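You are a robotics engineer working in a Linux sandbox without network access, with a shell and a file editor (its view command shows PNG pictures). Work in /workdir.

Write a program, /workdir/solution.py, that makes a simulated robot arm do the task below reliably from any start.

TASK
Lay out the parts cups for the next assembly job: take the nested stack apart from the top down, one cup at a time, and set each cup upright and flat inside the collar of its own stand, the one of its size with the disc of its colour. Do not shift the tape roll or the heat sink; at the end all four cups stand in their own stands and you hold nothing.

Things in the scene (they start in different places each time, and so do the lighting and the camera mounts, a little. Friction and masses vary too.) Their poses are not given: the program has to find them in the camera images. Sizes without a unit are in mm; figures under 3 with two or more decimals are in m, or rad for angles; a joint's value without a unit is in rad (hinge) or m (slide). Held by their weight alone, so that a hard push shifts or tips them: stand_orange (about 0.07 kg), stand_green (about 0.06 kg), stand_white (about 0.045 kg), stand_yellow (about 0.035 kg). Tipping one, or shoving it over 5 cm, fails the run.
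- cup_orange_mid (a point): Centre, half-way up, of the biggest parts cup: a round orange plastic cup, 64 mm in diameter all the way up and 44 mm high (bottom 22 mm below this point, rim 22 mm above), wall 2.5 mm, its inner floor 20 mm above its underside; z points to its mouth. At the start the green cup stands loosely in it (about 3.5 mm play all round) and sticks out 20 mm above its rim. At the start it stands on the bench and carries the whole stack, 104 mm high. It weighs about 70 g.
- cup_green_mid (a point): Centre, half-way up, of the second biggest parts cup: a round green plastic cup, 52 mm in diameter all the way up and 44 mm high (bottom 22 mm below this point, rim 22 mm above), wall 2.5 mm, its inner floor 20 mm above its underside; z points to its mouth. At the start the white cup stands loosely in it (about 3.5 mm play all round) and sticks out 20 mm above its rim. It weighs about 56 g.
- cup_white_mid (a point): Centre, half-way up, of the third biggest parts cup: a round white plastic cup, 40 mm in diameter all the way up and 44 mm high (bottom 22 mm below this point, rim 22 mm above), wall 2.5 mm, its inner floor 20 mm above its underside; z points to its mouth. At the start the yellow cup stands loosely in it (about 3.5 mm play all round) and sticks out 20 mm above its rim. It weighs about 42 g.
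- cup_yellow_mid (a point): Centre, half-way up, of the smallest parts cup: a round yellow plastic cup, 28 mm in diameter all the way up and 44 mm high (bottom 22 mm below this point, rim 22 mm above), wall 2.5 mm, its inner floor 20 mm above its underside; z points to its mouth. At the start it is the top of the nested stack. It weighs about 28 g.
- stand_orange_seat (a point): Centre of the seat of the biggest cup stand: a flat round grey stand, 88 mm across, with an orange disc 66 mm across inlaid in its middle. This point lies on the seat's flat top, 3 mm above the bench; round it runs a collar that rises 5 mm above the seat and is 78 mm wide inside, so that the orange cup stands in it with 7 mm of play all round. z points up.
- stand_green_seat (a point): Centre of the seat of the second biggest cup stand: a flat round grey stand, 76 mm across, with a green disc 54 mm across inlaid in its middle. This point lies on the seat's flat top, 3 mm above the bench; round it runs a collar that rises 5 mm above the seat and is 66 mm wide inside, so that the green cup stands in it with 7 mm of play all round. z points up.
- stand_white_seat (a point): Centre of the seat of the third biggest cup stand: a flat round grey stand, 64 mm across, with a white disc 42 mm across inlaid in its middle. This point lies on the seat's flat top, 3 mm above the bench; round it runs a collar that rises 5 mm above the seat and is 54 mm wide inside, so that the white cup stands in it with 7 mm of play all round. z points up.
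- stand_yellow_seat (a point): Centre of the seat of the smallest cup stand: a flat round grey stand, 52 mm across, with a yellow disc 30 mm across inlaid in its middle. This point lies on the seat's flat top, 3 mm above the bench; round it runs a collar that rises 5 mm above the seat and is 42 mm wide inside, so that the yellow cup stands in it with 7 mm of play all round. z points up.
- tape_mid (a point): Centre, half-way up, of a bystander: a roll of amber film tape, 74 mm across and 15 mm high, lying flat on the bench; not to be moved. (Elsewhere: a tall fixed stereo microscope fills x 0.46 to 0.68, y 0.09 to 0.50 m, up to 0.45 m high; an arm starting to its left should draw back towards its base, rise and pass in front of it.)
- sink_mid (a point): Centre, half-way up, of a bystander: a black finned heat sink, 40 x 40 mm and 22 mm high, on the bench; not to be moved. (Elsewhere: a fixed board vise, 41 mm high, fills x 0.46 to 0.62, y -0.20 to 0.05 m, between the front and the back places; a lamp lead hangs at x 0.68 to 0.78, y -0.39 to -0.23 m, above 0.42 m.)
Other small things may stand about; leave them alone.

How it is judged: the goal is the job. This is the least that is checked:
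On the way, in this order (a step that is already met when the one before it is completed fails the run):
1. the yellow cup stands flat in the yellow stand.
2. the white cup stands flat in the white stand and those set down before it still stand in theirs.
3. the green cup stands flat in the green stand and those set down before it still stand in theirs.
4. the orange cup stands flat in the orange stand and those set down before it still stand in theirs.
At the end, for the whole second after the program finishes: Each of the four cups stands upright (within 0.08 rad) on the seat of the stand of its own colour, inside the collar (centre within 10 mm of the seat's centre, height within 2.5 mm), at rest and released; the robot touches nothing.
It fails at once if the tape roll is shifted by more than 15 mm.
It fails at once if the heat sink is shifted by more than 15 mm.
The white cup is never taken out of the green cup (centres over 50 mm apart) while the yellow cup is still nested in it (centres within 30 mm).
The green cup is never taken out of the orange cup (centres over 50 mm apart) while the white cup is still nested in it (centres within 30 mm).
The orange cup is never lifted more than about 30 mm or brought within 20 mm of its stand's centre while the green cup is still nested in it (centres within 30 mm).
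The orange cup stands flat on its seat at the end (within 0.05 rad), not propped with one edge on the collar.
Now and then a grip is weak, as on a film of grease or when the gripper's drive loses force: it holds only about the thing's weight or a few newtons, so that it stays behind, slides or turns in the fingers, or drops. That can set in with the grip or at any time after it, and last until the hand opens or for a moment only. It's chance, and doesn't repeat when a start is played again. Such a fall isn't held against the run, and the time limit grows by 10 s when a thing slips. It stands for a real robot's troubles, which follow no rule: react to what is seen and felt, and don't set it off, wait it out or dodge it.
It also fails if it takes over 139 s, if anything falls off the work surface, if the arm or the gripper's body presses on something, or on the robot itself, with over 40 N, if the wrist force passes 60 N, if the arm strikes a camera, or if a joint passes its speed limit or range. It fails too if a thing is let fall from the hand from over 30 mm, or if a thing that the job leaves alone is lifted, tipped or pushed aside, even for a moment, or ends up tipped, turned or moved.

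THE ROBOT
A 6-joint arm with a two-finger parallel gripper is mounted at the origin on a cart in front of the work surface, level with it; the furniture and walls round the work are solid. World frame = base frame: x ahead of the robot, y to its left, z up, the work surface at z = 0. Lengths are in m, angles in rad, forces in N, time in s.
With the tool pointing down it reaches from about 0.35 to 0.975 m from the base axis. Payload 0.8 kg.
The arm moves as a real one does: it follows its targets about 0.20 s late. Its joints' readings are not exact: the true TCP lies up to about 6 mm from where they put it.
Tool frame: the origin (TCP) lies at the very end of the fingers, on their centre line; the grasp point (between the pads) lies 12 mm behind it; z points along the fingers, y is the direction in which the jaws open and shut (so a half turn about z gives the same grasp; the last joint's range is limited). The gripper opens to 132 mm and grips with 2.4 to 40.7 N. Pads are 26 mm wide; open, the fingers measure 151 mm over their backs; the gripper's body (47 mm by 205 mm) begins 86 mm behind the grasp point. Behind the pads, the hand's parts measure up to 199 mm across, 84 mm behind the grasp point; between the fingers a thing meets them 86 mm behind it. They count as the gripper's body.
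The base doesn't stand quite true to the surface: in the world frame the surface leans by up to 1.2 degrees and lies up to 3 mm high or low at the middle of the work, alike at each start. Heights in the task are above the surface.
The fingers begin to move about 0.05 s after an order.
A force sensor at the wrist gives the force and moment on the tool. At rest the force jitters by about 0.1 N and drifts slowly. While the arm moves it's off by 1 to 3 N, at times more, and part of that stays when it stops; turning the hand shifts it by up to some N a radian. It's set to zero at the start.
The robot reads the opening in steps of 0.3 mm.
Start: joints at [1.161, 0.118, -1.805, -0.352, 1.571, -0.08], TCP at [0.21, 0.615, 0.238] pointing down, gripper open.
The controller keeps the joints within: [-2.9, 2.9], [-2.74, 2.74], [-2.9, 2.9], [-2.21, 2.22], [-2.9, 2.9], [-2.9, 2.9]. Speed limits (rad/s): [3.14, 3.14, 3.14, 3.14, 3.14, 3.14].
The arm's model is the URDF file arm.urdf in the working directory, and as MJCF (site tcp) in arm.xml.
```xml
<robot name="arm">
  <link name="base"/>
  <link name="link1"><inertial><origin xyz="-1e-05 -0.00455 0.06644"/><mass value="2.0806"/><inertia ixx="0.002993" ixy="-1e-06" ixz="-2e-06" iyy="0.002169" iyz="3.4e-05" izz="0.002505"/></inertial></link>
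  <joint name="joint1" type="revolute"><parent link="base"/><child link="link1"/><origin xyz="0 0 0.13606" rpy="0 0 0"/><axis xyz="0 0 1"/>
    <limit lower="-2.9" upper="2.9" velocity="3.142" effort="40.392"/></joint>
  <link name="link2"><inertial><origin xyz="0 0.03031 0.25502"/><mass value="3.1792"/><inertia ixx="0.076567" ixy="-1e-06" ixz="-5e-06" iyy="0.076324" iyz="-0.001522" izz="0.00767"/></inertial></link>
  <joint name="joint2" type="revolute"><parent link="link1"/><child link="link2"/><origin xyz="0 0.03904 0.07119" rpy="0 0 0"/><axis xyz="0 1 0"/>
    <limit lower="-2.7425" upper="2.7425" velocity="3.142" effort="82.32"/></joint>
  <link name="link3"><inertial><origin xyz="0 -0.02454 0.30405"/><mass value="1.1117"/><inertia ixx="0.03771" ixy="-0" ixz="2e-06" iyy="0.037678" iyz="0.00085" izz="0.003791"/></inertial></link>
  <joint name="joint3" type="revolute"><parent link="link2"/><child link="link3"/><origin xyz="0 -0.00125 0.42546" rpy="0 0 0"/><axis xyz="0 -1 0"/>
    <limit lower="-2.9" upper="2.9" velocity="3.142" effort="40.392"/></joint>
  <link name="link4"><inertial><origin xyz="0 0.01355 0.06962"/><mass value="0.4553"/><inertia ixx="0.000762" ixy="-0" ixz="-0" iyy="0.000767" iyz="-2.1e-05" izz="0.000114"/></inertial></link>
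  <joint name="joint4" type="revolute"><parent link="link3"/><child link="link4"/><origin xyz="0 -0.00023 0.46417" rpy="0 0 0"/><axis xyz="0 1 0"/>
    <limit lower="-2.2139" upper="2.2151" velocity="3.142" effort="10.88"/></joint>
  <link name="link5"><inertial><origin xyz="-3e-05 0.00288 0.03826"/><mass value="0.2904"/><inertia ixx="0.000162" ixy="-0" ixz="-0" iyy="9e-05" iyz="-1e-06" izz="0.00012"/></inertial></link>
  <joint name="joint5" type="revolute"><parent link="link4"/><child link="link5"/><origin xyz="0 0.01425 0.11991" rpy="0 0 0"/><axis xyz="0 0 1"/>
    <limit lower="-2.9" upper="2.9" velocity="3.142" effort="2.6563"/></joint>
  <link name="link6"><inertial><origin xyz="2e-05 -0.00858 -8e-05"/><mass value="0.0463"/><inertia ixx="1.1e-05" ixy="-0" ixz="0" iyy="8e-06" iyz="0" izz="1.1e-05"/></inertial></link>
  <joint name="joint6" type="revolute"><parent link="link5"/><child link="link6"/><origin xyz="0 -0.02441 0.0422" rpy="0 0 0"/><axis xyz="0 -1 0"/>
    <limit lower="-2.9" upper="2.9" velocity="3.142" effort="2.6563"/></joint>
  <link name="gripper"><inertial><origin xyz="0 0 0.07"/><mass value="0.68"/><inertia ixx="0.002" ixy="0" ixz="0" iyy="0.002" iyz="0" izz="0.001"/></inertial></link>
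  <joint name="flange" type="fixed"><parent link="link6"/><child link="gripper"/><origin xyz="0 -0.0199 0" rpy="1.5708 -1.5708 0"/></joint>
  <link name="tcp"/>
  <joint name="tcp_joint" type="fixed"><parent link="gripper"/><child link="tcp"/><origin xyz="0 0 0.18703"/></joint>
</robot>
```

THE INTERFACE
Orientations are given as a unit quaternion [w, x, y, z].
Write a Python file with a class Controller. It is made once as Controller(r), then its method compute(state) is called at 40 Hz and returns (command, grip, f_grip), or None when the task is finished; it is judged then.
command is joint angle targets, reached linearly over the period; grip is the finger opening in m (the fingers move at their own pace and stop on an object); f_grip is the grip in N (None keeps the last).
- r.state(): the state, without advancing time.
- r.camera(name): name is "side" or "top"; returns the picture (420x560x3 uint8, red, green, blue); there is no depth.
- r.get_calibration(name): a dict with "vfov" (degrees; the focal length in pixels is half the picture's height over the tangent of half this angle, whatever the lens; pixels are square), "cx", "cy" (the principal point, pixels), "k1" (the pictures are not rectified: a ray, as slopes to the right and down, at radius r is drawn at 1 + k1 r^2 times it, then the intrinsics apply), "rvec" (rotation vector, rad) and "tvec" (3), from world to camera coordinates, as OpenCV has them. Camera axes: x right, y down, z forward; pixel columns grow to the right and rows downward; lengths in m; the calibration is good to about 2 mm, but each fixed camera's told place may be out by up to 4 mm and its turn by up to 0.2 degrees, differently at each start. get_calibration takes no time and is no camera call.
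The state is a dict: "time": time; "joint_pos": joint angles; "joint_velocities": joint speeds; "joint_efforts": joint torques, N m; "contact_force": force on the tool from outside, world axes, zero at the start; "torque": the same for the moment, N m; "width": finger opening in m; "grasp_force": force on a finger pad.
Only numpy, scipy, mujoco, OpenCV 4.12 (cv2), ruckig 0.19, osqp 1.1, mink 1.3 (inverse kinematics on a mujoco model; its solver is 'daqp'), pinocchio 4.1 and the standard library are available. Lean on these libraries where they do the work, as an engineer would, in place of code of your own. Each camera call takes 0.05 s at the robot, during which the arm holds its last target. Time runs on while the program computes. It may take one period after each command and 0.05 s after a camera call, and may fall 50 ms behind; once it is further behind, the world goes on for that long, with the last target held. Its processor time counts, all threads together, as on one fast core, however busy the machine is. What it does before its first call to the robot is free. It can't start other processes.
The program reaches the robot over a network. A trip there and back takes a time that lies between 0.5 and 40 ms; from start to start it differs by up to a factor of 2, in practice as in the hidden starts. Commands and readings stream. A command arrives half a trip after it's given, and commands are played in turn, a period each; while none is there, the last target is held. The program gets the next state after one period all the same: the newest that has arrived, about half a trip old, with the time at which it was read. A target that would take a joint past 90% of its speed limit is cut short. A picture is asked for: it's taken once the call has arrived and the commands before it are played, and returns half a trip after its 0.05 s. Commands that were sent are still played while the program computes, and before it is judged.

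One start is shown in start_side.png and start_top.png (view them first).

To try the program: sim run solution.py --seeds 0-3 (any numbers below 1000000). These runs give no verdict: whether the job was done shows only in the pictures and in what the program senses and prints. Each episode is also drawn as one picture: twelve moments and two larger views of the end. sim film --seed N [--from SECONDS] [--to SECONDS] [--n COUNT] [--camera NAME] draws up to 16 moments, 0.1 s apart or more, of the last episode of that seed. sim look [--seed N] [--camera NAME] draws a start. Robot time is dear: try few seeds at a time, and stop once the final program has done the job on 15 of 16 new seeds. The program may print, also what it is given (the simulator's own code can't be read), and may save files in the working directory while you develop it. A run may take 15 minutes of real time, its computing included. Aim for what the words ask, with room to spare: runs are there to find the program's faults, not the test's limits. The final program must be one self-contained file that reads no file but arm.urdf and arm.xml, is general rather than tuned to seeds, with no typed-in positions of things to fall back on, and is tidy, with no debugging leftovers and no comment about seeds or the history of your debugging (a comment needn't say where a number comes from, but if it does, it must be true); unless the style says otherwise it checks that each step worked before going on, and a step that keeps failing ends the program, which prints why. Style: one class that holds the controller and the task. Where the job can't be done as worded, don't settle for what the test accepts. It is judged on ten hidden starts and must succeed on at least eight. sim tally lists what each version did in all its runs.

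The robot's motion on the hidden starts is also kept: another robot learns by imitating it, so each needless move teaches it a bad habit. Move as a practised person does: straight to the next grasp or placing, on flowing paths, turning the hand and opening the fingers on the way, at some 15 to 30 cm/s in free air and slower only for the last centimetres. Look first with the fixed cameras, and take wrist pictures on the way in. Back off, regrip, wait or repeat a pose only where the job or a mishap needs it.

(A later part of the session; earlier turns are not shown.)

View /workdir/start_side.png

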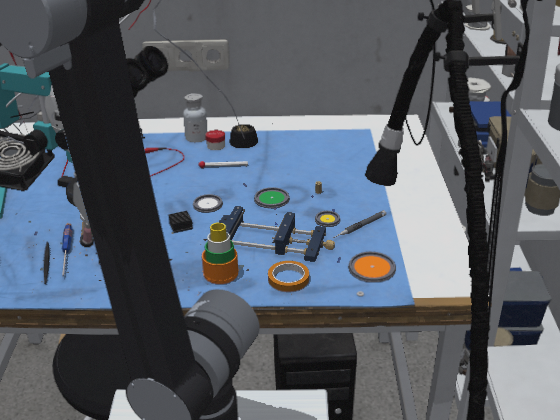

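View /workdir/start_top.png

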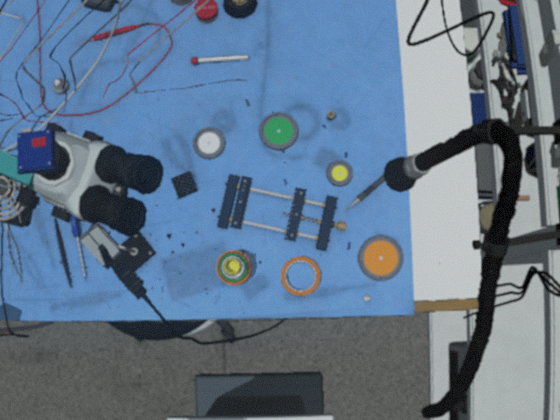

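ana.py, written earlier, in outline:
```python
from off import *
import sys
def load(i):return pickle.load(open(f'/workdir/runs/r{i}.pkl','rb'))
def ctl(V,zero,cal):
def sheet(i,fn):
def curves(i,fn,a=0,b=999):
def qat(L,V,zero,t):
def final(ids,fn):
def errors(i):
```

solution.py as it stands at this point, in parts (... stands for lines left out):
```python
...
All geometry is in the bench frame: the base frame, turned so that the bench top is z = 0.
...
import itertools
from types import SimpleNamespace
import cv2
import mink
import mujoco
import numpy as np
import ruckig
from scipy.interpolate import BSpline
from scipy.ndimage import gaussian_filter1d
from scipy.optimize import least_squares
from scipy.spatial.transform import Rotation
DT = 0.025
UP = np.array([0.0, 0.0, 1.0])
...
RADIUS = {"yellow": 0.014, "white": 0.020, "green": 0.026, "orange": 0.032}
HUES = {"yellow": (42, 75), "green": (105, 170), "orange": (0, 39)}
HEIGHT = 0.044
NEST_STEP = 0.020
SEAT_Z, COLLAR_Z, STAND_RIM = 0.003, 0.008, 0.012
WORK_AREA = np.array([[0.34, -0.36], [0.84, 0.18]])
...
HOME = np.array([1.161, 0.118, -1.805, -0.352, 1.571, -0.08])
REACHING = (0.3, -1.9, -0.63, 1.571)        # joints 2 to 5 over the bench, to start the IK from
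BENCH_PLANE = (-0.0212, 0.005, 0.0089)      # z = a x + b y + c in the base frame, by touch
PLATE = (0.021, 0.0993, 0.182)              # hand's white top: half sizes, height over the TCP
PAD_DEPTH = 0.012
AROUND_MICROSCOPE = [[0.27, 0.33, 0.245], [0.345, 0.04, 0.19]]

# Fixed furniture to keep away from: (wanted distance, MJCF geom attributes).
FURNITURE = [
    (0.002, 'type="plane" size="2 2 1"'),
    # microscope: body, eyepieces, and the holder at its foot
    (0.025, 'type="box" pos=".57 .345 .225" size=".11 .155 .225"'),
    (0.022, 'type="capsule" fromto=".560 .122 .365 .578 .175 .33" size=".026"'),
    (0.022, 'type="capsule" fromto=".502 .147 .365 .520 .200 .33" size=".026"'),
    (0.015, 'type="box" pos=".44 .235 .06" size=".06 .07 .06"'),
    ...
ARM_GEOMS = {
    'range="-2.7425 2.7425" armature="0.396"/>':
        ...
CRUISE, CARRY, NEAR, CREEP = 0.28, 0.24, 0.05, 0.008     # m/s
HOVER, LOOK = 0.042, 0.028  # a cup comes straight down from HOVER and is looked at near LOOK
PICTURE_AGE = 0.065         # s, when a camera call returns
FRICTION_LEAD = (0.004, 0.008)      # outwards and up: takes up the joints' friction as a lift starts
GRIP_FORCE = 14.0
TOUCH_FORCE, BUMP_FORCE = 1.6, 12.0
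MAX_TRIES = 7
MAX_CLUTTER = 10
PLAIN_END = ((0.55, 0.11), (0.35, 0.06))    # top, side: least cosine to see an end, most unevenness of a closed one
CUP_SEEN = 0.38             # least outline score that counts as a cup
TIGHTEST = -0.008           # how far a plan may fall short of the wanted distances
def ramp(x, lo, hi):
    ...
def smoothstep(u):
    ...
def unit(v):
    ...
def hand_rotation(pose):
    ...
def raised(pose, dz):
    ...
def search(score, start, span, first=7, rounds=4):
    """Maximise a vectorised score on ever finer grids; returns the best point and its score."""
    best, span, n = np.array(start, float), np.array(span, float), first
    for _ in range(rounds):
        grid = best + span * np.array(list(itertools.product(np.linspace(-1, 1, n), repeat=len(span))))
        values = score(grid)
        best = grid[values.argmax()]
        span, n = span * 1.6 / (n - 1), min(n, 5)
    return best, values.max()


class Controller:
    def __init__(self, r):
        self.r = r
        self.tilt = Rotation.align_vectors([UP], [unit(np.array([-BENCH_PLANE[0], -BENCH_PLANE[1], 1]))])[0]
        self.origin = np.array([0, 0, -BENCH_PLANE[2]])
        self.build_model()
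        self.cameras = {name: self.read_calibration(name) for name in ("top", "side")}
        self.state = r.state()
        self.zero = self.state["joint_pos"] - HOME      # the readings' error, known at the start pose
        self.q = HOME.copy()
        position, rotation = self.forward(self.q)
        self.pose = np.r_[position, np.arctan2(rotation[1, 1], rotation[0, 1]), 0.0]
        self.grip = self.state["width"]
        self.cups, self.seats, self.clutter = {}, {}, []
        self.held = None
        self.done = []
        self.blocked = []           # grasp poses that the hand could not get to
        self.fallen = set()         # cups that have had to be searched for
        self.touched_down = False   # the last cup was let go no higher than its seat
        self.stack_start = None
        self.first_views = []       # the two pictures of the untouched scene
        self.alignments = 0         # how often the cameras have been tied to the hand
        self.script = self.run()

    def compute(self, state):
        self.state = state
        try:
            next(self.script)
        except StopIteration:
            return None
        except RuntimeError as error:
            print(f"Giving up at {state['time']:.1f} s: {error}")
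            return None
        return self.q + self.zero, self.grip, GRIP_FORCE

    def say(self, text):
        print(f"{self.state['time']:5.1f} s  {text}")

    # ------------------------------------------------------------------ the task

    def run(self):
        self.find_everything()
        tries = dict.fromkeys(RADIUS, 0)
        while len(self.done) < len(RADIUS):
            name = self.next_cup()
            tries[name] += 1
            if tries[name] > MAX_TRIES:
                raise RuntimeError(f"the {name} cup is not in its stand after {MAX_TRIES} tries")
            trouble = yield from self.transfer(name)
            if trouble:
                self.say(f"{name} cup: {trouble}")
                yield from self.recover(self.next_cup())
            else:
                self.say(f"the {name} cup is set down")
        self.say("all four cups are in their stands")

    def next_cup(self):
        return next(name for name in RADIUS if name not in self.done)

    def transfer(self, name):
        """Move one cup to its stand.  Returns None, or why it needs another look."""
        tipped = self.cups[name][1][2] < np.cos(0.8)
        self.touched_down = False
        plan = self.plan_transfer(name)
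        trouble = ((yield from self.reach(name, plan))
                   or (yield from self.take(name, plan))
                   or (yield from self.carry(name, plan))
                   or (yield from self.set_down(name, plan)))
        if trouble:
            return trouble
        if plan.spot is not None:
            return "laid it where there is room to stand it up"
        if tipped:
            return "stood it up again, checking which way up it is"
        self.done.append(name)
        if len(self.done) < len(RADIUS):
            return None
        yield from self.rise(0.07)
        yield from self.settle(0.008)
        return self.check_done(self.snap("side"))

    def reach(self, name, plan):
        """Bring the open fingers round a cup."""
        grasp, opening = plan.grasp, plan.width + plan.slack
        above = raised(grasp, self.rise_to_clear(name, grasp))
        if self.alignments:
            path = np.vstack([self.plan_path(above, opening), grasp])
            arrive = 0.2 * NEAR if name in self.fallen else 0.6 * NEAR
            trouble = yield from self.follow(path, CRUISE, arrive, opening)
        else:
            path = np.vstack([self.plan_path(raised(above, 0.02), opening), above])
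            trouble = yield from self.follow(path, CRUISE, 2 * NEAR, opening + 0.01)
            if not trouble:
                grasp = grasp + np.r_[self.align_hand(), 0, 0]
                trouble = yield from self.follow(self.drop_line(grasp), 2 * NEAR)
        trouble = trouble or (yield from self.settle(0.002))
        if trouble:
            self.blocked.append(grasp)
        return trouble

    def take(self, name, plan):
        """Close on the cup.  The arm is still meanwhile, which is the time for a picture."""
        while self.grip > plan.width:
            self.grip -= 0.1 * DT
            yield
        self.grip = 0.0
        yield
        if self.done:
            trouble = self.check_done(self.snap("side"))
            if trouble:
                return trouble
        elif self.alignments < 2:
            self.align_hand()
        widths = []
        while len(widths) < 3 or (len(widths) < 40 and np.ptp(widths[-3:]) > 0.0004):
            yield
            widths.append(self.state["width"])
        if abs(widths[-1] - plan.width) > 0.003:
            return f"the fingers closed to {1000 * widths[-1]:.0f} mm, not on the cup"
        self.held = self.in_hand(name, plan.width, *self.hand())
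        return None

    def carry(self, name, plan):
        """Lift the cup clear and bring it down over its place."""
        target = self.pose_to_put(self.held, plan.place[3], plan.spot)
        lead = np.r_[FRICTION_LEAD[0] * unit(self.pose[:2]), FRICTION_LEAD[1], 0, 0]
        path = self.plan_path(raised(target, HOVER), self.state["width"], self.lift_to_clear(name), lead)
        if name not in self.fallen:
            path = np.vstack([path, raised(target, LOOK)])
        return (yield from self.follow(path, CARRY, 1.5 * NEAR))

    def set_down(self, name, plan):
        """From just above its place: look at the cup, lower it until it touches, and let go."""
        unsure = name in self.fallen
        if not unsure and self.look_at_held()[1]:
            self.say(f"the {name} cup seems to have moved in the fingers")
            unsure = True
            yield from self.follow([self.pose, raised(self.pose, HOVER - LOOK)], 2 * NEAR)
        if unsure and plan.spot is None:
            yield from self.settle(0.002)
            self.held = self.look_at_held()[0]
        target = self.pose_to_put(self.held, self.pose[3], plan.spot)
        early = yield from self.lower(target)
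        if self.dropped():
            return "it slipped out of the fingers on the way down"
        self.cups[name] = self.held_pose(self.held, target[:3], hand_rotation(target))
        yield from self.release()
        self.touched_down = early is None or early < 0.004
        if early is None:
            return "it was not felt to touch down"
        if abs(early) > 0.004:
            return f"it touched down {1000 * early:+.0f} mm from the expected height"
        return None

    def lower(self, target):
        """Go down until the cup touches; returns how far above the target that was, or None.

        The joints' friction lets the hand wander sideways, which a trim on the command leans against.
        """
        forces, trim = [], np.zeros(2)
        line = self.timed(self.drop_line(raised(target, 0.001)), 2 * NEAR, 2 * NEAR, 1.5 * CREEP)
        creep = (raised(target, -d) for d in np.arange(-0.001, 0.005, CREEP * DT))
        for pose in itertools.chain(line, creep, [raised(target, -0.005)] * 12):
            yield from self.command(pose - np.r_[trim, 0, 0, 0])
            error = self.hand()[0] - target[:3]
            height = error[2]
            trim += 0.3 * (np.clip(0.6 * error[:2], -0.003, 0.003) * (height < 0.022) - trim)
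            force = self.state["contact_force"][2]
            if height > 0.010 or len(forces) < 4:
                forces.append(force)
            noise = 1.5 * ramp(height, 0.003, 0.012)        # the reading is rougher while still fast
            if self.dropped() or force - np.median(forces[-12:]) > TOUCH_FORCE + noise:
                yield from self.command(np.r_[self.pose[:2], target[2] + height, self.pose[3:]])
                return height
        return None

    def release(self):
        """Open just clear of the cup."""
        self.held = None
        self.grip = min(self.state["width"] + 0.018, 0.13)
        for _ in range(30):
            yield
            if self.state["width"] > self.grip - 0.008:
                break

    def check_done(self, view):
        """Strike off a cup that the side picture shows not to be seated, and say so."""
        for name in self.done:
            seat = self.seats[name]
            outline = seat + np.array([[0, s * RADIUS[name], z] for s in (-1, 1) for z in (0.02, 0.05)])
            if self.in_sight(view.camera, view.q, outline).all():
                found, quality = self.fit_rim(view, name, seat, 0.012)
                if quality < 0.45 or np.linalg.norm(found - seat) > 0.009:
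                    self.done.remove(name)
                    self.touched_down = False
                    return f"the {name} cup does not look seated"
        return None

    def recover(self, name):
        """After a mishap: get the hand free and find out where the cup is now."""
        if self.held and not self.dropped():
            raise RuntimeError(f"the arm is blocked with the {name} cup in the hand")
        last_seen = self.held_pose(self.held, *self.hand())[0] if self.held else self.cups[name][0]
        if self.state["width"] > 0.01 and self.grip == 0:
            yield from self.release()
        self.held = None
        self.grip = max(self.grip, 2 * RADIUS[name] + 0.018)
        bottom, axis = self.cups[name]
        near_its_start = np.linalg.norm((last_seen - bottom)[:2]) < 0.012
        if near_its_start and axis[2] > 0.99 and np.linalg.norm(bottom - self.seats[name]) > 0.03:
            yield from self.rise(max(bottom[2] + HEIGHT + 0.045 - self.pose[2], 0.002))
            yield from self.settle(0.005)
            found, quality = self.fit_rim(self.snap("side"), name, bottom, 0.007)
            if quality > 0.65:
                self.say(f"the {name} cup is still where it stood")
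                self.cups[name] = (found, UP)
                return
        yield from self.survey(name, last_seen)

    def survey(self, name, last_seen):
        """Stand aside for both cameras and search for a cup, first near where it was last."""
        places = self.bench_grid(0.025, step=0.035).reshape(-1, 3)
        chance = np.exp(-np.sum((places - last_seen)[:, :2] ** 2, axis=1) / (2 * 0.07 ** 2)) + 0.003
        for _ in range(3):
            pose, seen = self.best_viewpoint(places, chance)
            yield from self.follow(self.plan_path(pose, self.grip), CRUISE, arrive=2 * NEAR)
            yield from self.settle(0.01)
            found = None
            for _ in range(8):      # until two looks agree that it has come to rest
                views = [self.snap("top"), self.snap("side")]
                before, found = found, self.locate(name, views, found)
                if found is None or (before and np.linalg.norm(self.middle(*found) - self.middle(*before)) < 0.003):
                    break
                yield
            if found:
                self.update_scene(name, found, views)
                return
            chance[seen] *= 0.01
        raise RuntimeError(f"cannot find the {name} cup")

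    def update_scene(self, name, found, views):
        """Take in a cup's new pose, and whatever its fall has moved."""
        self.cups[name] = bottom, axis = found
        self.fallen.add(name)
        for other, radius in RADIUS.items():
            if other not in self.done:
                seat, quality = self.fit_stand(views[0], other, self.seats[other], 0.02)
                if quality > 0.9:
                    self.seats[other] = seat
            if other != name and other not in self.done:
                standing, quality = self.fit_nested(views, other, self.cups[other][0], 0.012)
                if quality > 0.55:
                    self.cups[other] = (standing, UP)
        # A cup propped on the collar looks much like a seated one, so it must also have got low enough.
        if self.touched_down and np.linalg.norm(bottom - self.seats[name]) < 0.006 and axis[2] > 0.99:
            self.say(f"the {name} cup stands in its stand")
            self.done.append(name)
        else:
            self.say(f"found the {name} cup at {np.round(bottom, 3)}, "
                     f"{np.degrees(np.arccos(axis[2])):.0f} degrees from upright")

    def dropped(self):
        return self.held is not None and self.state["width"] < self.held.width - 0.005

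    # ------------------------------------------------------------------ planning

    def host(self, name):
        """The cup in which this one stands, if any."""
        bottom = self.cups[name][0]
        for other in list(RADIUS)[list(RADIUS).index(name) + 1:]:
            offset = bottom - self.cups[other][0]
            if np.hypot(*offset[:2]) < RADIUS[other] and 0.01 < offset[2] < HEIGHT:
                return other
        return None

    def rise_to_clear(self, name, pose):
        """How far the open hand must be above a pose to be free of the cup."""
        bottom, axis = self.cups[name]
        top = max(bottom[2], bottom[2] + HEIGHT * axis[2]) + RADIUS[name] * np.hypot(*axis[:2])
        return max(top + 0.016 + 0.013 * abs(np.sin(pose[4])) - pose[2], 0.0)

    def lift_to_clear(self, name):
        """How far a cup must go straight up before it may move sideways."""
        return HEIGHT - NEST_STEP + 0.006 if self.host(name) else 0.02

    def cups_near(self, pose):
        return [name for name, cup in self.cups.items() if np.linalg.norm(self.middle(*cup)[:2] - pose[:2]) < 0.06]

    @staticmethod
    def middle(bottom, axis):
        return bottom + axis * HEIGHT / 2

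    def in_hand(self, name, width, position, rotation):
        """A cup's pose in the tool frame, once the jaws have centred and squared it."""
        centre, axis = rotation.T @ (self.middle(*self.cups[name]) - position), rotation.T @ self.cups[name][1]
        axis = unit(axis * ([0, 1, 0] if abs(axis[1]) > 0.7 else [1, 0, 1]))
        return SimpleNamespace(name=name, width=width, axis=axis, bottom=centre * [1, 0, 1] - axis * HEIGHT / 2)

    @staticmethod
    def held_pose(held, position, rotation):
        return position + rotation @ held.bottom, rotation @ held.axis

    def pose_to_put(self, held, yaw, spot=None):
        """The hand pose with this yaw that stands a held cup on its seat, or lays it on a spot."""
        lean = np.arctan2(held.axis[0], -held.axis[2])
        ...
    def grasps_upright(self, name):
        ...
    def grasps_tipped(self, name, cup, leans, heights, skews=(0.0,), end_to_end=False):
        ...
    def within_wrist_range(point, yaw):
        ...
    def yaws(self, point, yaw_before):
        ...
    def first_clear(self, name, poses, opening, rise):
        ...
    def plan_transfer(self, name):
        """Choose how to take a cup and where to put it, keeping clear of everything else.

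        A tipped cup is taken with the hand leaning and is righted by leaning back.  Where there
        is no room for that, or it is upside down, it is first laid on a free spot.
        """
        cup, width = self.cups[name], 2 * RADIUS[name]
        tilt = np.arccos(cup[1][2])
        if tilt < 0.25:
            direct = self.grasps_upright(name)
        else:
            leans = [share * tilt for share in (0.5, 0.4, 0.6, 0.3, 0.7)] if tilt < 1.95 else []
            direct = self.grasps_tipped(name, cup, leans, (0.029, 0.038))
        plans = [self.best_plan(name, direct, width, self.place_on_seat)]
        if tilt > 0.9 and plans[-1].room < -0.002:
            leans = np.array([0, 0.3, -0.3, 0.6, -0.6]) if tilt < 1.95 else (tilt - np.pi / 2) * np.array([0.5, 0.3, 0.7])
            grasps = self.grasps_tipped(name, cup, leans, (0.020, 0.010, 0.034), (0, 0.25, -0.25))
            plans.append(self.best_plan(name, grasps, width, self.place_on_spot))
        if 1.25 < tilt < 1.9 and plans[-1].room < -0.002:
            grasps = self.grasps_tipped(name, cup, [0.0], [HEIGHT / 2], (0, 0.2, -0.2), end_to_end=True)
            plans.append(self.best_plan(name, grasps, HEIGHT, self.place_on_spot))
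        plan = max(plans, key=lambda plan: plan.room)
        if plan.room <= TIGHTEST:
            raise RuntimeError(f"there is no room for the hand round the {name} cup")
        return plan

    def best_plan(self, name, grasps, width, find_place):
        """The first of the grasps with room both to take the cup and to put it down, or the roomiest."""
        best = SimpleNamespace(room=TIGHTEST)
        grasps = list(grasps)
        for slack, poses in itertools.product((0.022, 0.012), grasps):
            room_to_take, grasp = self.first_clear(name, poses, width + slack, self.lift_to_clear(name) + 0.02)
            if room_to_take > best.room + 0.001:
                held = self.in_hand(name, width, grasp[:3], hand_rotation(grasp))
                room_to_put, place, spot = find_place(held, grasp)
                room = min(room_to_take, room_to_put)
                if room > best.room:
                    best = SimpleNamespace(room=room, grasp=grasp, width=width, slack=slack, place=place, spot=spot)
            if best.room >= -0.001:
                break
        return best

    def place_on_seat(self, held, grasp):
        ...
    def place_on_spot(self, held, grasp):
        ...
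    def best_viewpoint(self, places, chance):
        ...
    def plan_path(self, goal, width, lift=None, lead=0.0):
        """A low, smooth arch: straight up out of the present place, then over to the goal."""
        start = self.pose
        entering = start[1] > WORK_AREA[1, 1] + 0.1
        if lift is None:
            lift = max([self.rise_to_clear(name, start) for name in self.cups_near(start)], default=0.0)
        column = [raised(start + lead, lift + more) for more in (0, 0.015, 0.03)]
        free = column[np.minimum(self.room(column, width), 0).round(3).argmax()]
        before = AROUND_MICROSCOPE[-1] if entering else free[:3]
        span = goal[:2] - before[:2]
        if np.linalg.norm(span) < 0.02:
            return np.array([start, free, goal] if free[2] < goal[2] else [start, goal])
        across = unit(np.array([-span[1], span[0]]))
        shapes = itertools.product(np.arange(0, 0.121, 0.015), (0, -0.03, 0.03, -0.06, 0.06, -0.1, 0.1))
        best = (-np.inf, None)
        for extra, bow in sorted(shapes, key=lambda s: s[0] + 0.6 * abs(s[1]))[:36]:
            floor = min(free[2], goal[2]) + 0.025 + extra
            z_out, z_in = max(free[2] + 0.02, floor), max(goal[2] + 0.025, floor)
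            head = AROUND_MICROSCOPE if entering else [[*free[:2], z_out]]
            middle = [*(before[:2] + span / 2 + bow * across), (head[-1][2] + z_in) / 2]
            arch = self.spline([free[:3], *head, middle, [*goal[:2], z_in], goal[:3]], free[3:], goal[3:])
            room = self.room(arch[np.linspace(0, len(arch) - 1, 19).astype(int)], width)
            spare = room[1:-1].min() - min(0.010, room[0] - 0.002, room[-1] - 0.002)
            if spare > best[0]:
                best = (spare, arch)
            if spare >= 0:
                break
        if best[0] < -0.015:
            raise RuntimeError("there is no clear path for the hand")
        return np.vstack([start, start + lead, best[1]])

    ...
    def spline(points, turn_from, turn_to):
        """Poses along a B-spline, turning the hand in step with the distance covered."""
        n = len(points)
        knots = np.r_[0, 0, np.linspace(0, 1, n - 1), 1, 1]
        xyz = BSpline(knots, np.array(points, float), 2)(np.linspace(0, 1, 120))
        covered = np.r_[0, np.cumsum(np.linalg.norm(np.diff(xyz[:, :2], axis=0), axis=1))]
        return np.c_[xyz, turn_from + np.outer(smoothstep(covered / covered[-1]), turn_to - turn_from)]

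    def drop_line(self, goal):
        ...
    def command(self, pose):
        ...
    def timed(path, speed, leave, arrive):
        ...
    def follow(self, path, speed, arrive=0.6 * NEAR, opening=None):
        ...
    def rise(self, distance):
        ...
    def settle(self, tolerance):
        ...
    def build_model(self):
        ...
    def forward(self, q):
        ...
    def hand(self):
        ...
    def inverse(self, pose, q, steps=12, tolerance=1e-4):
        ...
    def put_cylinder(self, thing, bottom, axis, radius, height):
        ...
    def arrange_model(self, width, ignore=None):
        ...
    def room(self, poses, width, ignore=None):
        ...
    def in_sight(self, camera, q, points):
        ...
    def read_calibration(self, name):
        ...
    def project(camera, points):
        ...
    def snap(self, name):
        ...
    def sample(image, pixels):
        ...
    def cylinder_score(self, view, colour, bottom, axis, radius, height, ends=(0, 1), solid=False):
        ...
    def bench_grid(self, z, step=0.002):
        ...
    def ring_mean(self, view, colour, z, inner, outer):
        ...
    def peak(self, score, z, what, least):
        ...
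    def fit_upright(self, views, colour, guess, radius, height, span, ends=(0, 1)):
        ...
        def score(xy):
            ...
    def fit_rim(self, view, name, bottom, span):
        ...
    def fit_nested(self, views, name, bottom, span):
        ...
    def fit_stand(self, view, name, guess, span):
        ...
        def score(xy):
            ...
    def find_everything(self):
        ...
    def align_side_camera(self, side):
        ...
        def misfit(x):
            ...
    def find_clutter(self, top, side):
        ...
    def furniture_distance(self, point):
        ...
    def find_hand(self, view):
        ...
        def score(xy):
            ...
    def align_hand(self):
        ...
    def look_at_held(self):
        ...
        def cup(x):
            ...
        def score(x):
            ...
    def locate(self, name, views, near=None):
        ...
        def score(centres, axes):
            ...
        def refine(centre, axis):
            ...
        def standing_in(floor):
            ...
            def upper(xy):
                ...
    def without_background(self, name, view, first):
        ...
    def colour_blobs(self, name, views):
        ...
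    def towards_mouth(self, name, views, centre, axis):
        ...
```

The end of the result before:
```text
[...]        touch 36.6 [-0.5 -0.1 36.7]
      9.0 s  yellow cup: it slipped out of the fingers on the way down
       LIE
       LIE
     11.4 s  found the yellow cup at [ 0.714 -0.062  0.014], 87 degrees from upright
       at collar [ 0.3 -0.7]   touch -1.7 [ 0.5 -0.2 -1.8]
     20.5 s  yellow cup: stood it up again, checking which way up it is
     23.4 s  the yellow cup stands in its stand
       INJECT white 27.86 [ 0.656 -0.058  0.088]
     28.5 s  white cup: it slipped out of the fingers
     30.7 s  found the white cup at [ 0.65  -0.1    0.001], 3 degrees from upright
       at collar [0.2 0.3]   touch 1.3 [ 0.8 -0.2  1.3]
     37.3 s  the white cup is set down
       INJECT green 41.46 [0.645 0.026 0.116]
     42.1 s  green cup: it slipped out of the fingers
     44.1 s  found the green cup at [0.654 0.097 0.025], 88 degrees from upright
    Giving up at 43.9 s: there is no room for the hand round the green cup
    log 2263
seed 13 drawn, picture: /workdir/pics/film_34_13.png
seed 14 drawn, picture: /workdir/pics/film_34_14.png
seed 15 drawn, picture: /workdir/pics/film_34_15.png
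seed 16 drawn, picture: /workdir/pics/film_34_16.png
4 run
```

```bash
cd /workdir; cat >> ana.py <<'E'
def worst(c,pose,w,ig=None):
    r=c.room([pose],w,ig)[0];k=c.data.contact
    if not len(k.dist) or r==-1:return float(r)
    g=k.dist-c.wanted[k.geom1]-c.wanted[k.geom2];j=g.argmin();nm=lambda i:c.model.geom(i).name or i
    return round(float(r),4),nm(int(k.geom1[j])),nm(int(k.geom2[j]))
def last(i):
    L,VV,zero,cal=load(i);c,v=ctl(VV[-2],zero,cal);c.pose=L[-1][1];c.grip=L[-1][2];c.state=L[-1][0];return c
E
python - <<'E'
from ana import *
surveys([2257,2260,2261,2263],'a.png')
for i in(2257,2260):
    c=last(i);n='yellow';tilt=np.arccos(c.cups[n][1][2])
    for p in list(c.grasps_tipped(n,c.cups[n],(tilt-np.pi/2)*np.array([.5]),(.02,.01,.034))):print(i,p[0].round(3),worst(c,p[0],.05,n))
c=last(2263);n='green';print(c.cups[n],c.cups['orange'])
for p in list(c.grasps_tipped(n,c.cups[n],[0,.3,-.3],(.02,))):print(p[0].round(3),worst(c,p[0],.064,n))
for p in list(c.grasps_tipped(n,c.cups[n],[0],(.022,),end_to_end=True)):print(p[0].round(3),worst(c,p[0],.056,n))
c=last(2261);print(c.pose,c.held,c.cups['yellow'],[worst(c,S.raised(c.pose,h),.05) for h in(0,.02,.04,.06)])
E
```

View /workdir/a.png

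```text
2257 8.5 yellow [ 0.546 -0.069  0.044] [ 0.08 -0.   -1.  ] [0.95 0.84]
2260 9.3 yellow [ 0.741 -0.049  0.014] [0.99 0.12 0.  ] [0.78 0.95]
2260 21.9 yellow [ 0.617 -0.184  0.048] [-0.05  0.05 -1.  ] [0.86 0.92]
2261 9.7 yellow [ 0.618 -0.205  0.013] [-0.59 -0.8  -0.  ] [0.81 0.92]
2263 10.8 yellow [ 0.744 -0.031  0.016] [-0.69 -0.72 -0.06] [0.85 0.89]
2263 22.8 yellow [ 0.683 -0.073  0.005] [ 0.02 -0.04  1.  ] [0.91 0.92]
2263 30.1 white [ 0.65  -0.1    0.001] [-0.05  0.    1.  ] [0.75 0.83]
2263 43.5 green [0.654 0.097 0.025] [-0.29  0.96  0.04] [0.8  0.94]
2257 [ 0.54  -0.069  0.016 -1.571 -0.747] (-0.044, 7, 'shank1')
2257 [ 0.539 -0.069  0.026 -1.571 -0.747] (-0.0423, 7, 'tip1')
2257 [ 0.541 -0.069  0.013 -1.571 -0.747] (-0.0438, 7, 'shank1')
2257 [ 0.54  -0.069  0.023 -1.571 -0.747] (-0.0421, 7, 'tip1')
2257 [ 0.539 -0.069  0.033 -1.571 -0.747] (-0.042, 7, 'tip1')
2257 [ 0.541 -0.069  0.013 -1.571 -0.747] (-0.0438, 7, 'shank1')
2260 [ 0.622 -0.19   0.019  0.71  -0.75 ] (-0.0007, 'stand_yellow', 'tip1')
2260 [ 0.622 -0.19   0.019 -2.431  0.75 ] (-0.0007, 'stand_yellow', 'tip-1')
2260 [ 0.622 -0.19   0.029  0.71  -0.75 ] (0.0093, 'stand_yellow', 'tip1')
2260 [ 0.622 -0.19   0.029 -2.431  0.75 ] (0.0093, 'stand_yellow', 'tip-1')
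2260 [ 0.621 -0.189  0.016  0.71  -0.75 ] (-0.0239, 'stand_yellow', 'tip1')
2260 [ 0.621 -0.189  0.016 -2.431  0.75 ] (-0.0239, 'stand_yellow', 'tip-1')
2260 [ 0.622 -0.19   0.026  0.71  -0.75 ] (0.0063, 'stand_yellow', 'tip1')
2260 [ 0.622 -0.19   0.026 -2.431  0.75 ] (0.0063, 'stand_yellow', 'tip-1')
2260 [ 0.622 -0.19   0.036  0.71  -0.75 ] (0.015, 'stand_yellow', 'tip1')
2260 [ 0.622 -0.19   0.036 -2.431  0.75 ] (0.015, 'stand_yellow', 'tip-1')
2260 [ 0.621 -0.189  0.016  0.71  -0.75 ] (-0.0239, 'stand_yellow', 'tip1')
2260 [ 0.621 -0.189  0.016 -2.431  0.75 ] (-0.0239, 'stand_yellow', 'tip-1')
(array([0.6544, 0.0969, 0.0252]), array([-0.291 ,  0.956 ,  0.0373])) (array([0.6944, 0.0479, 0.    ]), array([0., 0., 1.]))
[ 0.649  0.116  0.014  0.296 -0.   ] (-0.0343, 'clutter_2', 'tip-1')
[ 0.649  0.116  0.014 -2.846  0.   ] (-0.0343, 'clutter_2', 'tip1')
[ 0.65   0.113  0.014  0.296 -0.3  ] (-0.0706, 43, 1)
[ 0.65   0.113  0.014 -2.846  0.3  ] (-0.0706, 43, 1)
[0.648 0.119 0.014 0.296 0.3  ] (-0.0341, 'clutter_2', 'tip-1')
[ 0.648  0.119  0.014 -2.846 -0.3  ] (-0.0341, 'clutter_2', 'tip1')
[ 0.649  0.116  0.021  0.296 -0.   ] (-0.0321, 'clutter_2', 'tip-1')
[ 0.649  0.116  0.021 -2.846  0.   ] (-0.0321, 'clutter_2', 'tip1')
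[ 0.65   0.113  0.021  0.296 -0.3  ] (-0.0706, 43, 1)
[ 0.65   0.113  0.021 -2.846  0.3  ] (-0.0706, 43, 1)
[0.648 0.119 0.021 0.296 0.3  ] (-0.0341, 'clutter_2', 'tip-1')
[ 0.648  0.119  0.021 -2.846 -0.3  ] (-0.0341, 'clutter_2', 'tip1')
[ 0.648  0.118  0.014 -1.275 -0.   ] (-0.0779, 1, 44)
[ 0.648  0.118  0.026 -1.275 -0.   ] (-0.0779, 1, 44)
[ 0.6043 -0.2235  0.0132 -0.6365 -0.7854] namespace(name='yellow', width=0.028, axis=array([ 0.707 ,  0.    , -0.7072]), bottom=array([-0.0145, -0.    ,  0.0146])) (array([ 0.5921, -0.24  ,  0.0132]), array([0.5944, 0.8042, 0.    ])) [(-0.0241, 'stand_yellow', 'held'), (0.0087, 'stand_yellow', 'held'), (0.015, 8, 'tip-1'), (0.0063, 13, 'held')]
```

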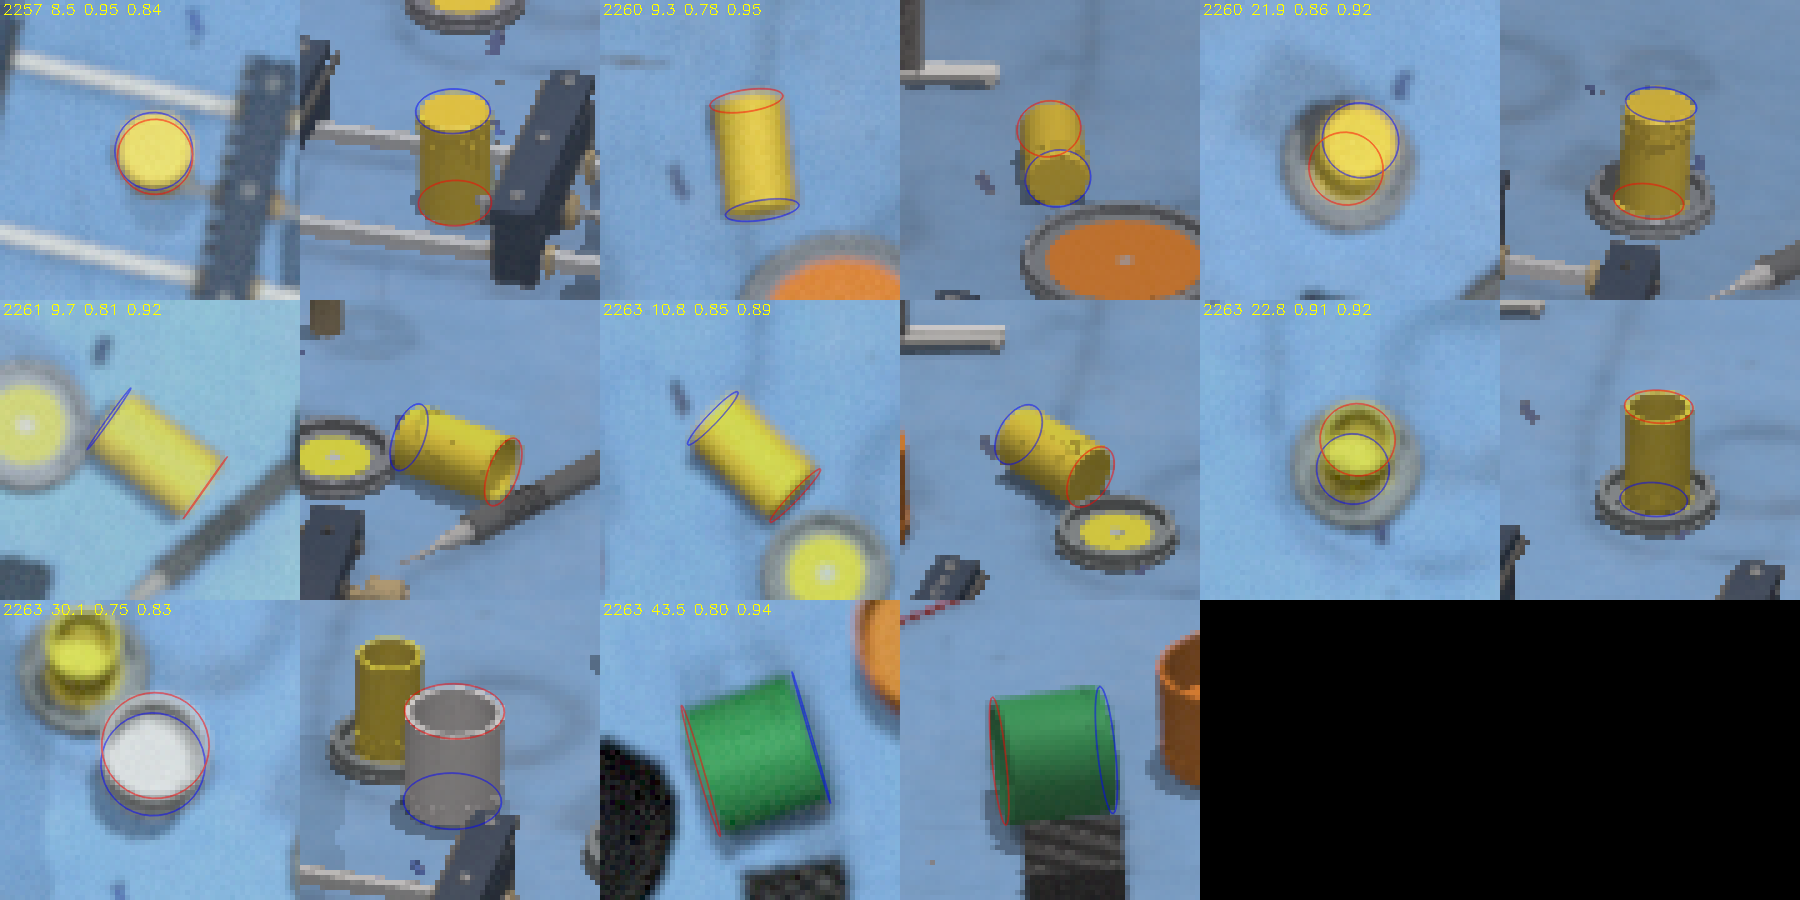

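```bash
cd /workdir; python - <<'E'
exec(open('patch.py').read())
rep('''    @staticmethod
    def within_wrist_range''','''    def grasps_inverted(self, name):
        """Grasps of an upside-down cup, leaning so that it can be laid on its side."""
        centre = self.middle(*self.cups[name])
        for lean, height in itertools.product((0.785, 0.6), (0.008, 0.016)):
            aside = max(0.005 + PAD_DEPTH * np.sin(lean) + 0.013 * np.cos(lean) - RADIUS[name], 0)
            for yaw, sign in itertools.product(self.yaws(centre, self.pose[3])[::2], (1, -1)):
                pose = np.r_[centre + height * UP, yaw, sign * lean]
                fingers = hand_rotation(pose)[:, 2]
                pose[:3] += PAD_DEPTH * fingers - aside * unit(fingers * [1, 1, 0])
                yield [pose]

    @staticmethod
    def within_wrist_range''')
between("        if tilt < 0.25:\n            direct","        plan = max(plans",'''        leans = tilt * np.array([0.5, 0.4, 0.6, 0.3, 0.7])
        if tilt < 0.25:
            ways = [(self.grasps_upright(name), width, self.place_on_seat)]
        elif tilt > 2.4:
            ways = [(self.grasps_inverted(name), width, self.place_on_spot)]
        else:
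            ways = [(self.grasps_tipped(name, cup, leans, (0.029, 0.038)), width, self.place_on_seat)]
            if tilt > 0.9:
                across = self.grasps_tipped(name, cup, (0, 0.3, -0.3, 0.6, -0.6), (0.02, 0.01, 0.034), (0, 0.25, -0.25))
                ways.append((across, width, self.place_on_spot))
            if 1.25 < tilt < 1.9:
                lengthwise = self.grasps_tipped(name, cup, [0.0], [HEIGHT / 2], (0, 0.2, -0.2), end_to_end=True)
                ways.append((lengthwise, HEIGHT, self.place_on_spot))
        plans = []
        for way in ways:
            plans.append(self.best_plan(name, *way))
            if plans[-1].room >= -0.002:
                break
''')
rep('''        grasps = list(grasps)
''','''        attempts = 0
''')
rep("itertools.product((0.022, 0.012), grasps)","itertools.product((0.022, 0.012), grasps)")
rep('''                room = min(room_to_take, room_to_put)
''','''                room = min(room_to_take, room_to_put)
                attempts += 1
''')
rep("            if best.room >= -0.001:","            if best.room >= -0.001 or attempts >= 10:")
between("        if np.linalg.norm(span) < 0.02:","            room = self.room(arch[",'''        if np.linalg.norm(span) < 0.02 and np.abs(goal - start)[3:].max() < 0.3:
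            return np.array([start, free, goal] if free[2] < goal[2] else [start, goal])
        across = unit(np.array([-span[1], span[0]]))
        shapes = itertools.product(np.arange(0, 0.121, 0.015), (0, -0.03, 0.03, -0.06, 0.06, -0.1, 0.1))
        shapes = sorted(shapes, key=lambda shape: shape[0] + 0.6 * abs(shape[1]))[:36]
        routes = [(extra, [before[:2] + span / 2 + bow * across]) for extra, bow in shapes]
        detours = [(extra, [hub, hub]) for extra in (0.03, 0.07) for hub in OPEN_AIR]
        best = (-np.inf, None)
        for i, (extra, vias) in enumerate(routes + detours):
            if i == len(routes) and best[0] > TIGHTEST:
                break
            floor = min(free[2], goal[2]) + 0.025 + extra
            z_out, z_in = max(free[2] + 0.02, floor), max(goal[2] + 0.025, floor)
            head = AROUND_MICROSCOPE if entering else [[*free[:2], z_out]]
            middle = [[*via, (head[-1][2] + z_in) / 2] for via in vias]
            arch = self.spline([free[:3], *head, *middle, [*goal[:2], z_in], goal[:3]], free[3:], goal[3:])
''')
rep("\n# Fixed furniture","OPEN_AIR = [(0.62, -0.07), (0.50, -0.07), (0.72, -0.10)]    # above these the hand has room to turn\n\n# Fixed furniture")
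rep('''        covered = np.r_[0, np.cumsum(np.linalg.norm(np.diff(xyz[:, :2], axis=0), axis=1))]''','''        covered = np.r_[0, np.cumsum(np.linalg.norm(np.diff(xyz, axis=0) * [1, 1, 0.02], axis=1))]''')
open('solution.py','w').write(s)
E
cat > stress.py <<'E'
from ana import *
from collections import Counter
rng=np.random.default_rng(int(sys.argv[1]));res=Counter();Ts=[]
for k in range(70):
    d=D[k%12];c=S.Controller(R(d));c.find_everything();c.alignments=2;names=list(S.RADIUS);j=rng.choice([0,0,1,1,2,3]);n=names[j]
    for m in names[:j]:c.cups[m]=(c.seats[m],S.UP);c.done.append(m)
    r=S.RADIUS[n];kind=rng.choice(['lie','lie','lie','inv','up'])
    while 1:
        u=rng.uniform(.1,1.2);p=c.stack_start*(1-u)+c.seats[n]*u+rng.normal(0,.03,3);p[2]=0
        ok=c.furniture_distance(p)>r+.003 and all(np.linalg.norm((p-b)[:2])>r+q for b,q in [(s,S.RADIUS[m]+.012) for m,s in c.seats.items()]+[(c.stack_start,.034)]+[(b,q) for b,q,_ in c.clutter])
        if ok:break
    h=rng.uniform(0,6.28);a={'lie':np.array([np.cos(h),np.sin(h),0]),'inv':-S.UP,'up':S.UP}[kind];c.cups[n]=(p+S.UP*(r if kind=='lie' else .022)-a*.022,a)
    steps=0
    try:
        while 1:
            steps+=1;c.pose=np.array([.46,-.08,.2,0,0]);c.q=c.inverse(c.pose,np.r_[0,S.REACHING,-1.5])[0];c.held=None
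            t=time.process_time();pl=c.plan_transfer(n);Ts.append(time.process_time()-t)
            def run(path):
                P=c.timed(path,.25,.05,.03);mx=0
                for x in P:
                    q0=c.q;next(c.command(x));mx=max(mx,np.linalg.norm(c.forward(c.q)[0]-x[:3]))
                if mx>.004:raise RuntimeError('tracking %.3f'%mx)
            run(np.vstack([c.plan_path(S.raised(pl.grasp,c.rise_to_clear(n,pl.grasp)),pl.width+pl.slack),pl.grasp]))
            c.held=c.in_hand(n,pl.width,pl.grasp[:3],S.hand_rotation(pl.grasp))
            run(np.vstack([c.plan_path(S.raised(pl.place,S.HOVER),pl.width,c.lift_to_clear(n)),pl.place]))
            c.cups[n]=c.held_pose(c.held,pl.place[:3],S.hand_rotation(pl.place));c.held=None;c.grip=pl.width+.018
            pts=c.bench_grid(.025,.035).reshape(-1,3);vp,seen=c.best_viewpoint(pts,np.exp(-np.sum((pts-c.cups[n][0])[:,:2]**2,1)/.01)+.003);run(c.plan_path(vp,c.grip))
            if pl.spot is None or steps>3:break
        res[kind,steps]+=1
    except RuntimeError as e:res[kind,'fail']+=1;print(k,n,kind,'step',steps,p.round(2),a.round(1),'seat',c.seats[n].round(2),e)
print(sorted(res.items(),key=str),np.percentile(Ts,[50,90,100]))
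E
python stress.py 0; python - <<'E'
from ana import *
for i in(2257,2260):
    c=last(i);t=time.process_time();print(c.plan_transfer('yellow'),time.process_time()-t)
c=last(2261);p=c.place_on_seat(c.held,c.pose)[1];print(p,c.plan_path(S.raised(p,.042),.028,.02)[::20].round(2))
E
```

```text
2 yellow lie step 1 [ 0.52 -0.34  0.  ] [-1.   0.2  0. ] seat [ 0.46 -0.26  0.  ] there is no clear path for the hand
13 orange lie step 1 [ 0.69 -0.24  0.  ] [-1.   0.2  0. ] seat [ 0.62 -0.19  0.  ] there is no clear path for the hand
43 orange lie step 1 [0.52 0.09 0.  ] [-1.  0.  0.] seat [0.44 0.03 0.  ] there is no room for the hand round the orange cup
60 white lie step 1 [ 0.55 -0.29  0.  ] [-0.8 -0.6  0. ] seat [ 0.44 -0.26  0.  ] there is no room for the hand round the white cup
63 orange inv step 1 [ 0.77 -0.01  0.  ] [-0. -0. -1.] seat [ 0.7  -0.08  0.  ] there is no clear path for the hand
[((np.str_('inv'), 'fail'), 1), ((np.str_('inv'), 2), 10), ((np.str_('lie'), 'fail'), 4), ((np.str_('lie'), 1), 18), ((np.str_('lie'), 2), 25), ((np.str_('up'), 1), 12)] [0.0137 0.3267 1.0692]
namespace(room=0.0, grasp=array([ 0.5481, -0.0684,  0.0301, -0.3694, -0.785 ]), width=0.028, slack=0.022, place=array([ 0.7658, -0.0048,  0.0144,  0.8771,  0.7579]), spot=array([0.76, 0.  , 0.  ])) 0.06640275700000009
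namespace(room=0.0, grasp=array([ 0.6163, -0.1831,  0.0255, -0.2898, -0.785 ]), width=0.028, slack=0.022, place=array([ 0.7004, -0.1803,  0.0142, -2.2814,  0.7473]), spot=array([ 0.7 , -0.18,  0.  ])) 0.024620038000000122
[ 0.6179 -0.1742  0.0236 -3.2577  0.7853] [[ 0.6  -0.22  0.01 -0.64 -0.79]
 [ 0.61 -0.2   0.08 -0.72 -0.73]
 [ 0.62 -0.11  0.09 -1.72 -0.14]
 [ 0.62 -0.07  0.09 -2.32  0.22]
 [ 0.62 -0.09  0.09 -2.61  0.4 ]
 [ 0.62 -0.15  0.09 -3.18  0.74]
 [ 0.62 -0.17  0.07 -3.26  0.79]]
```

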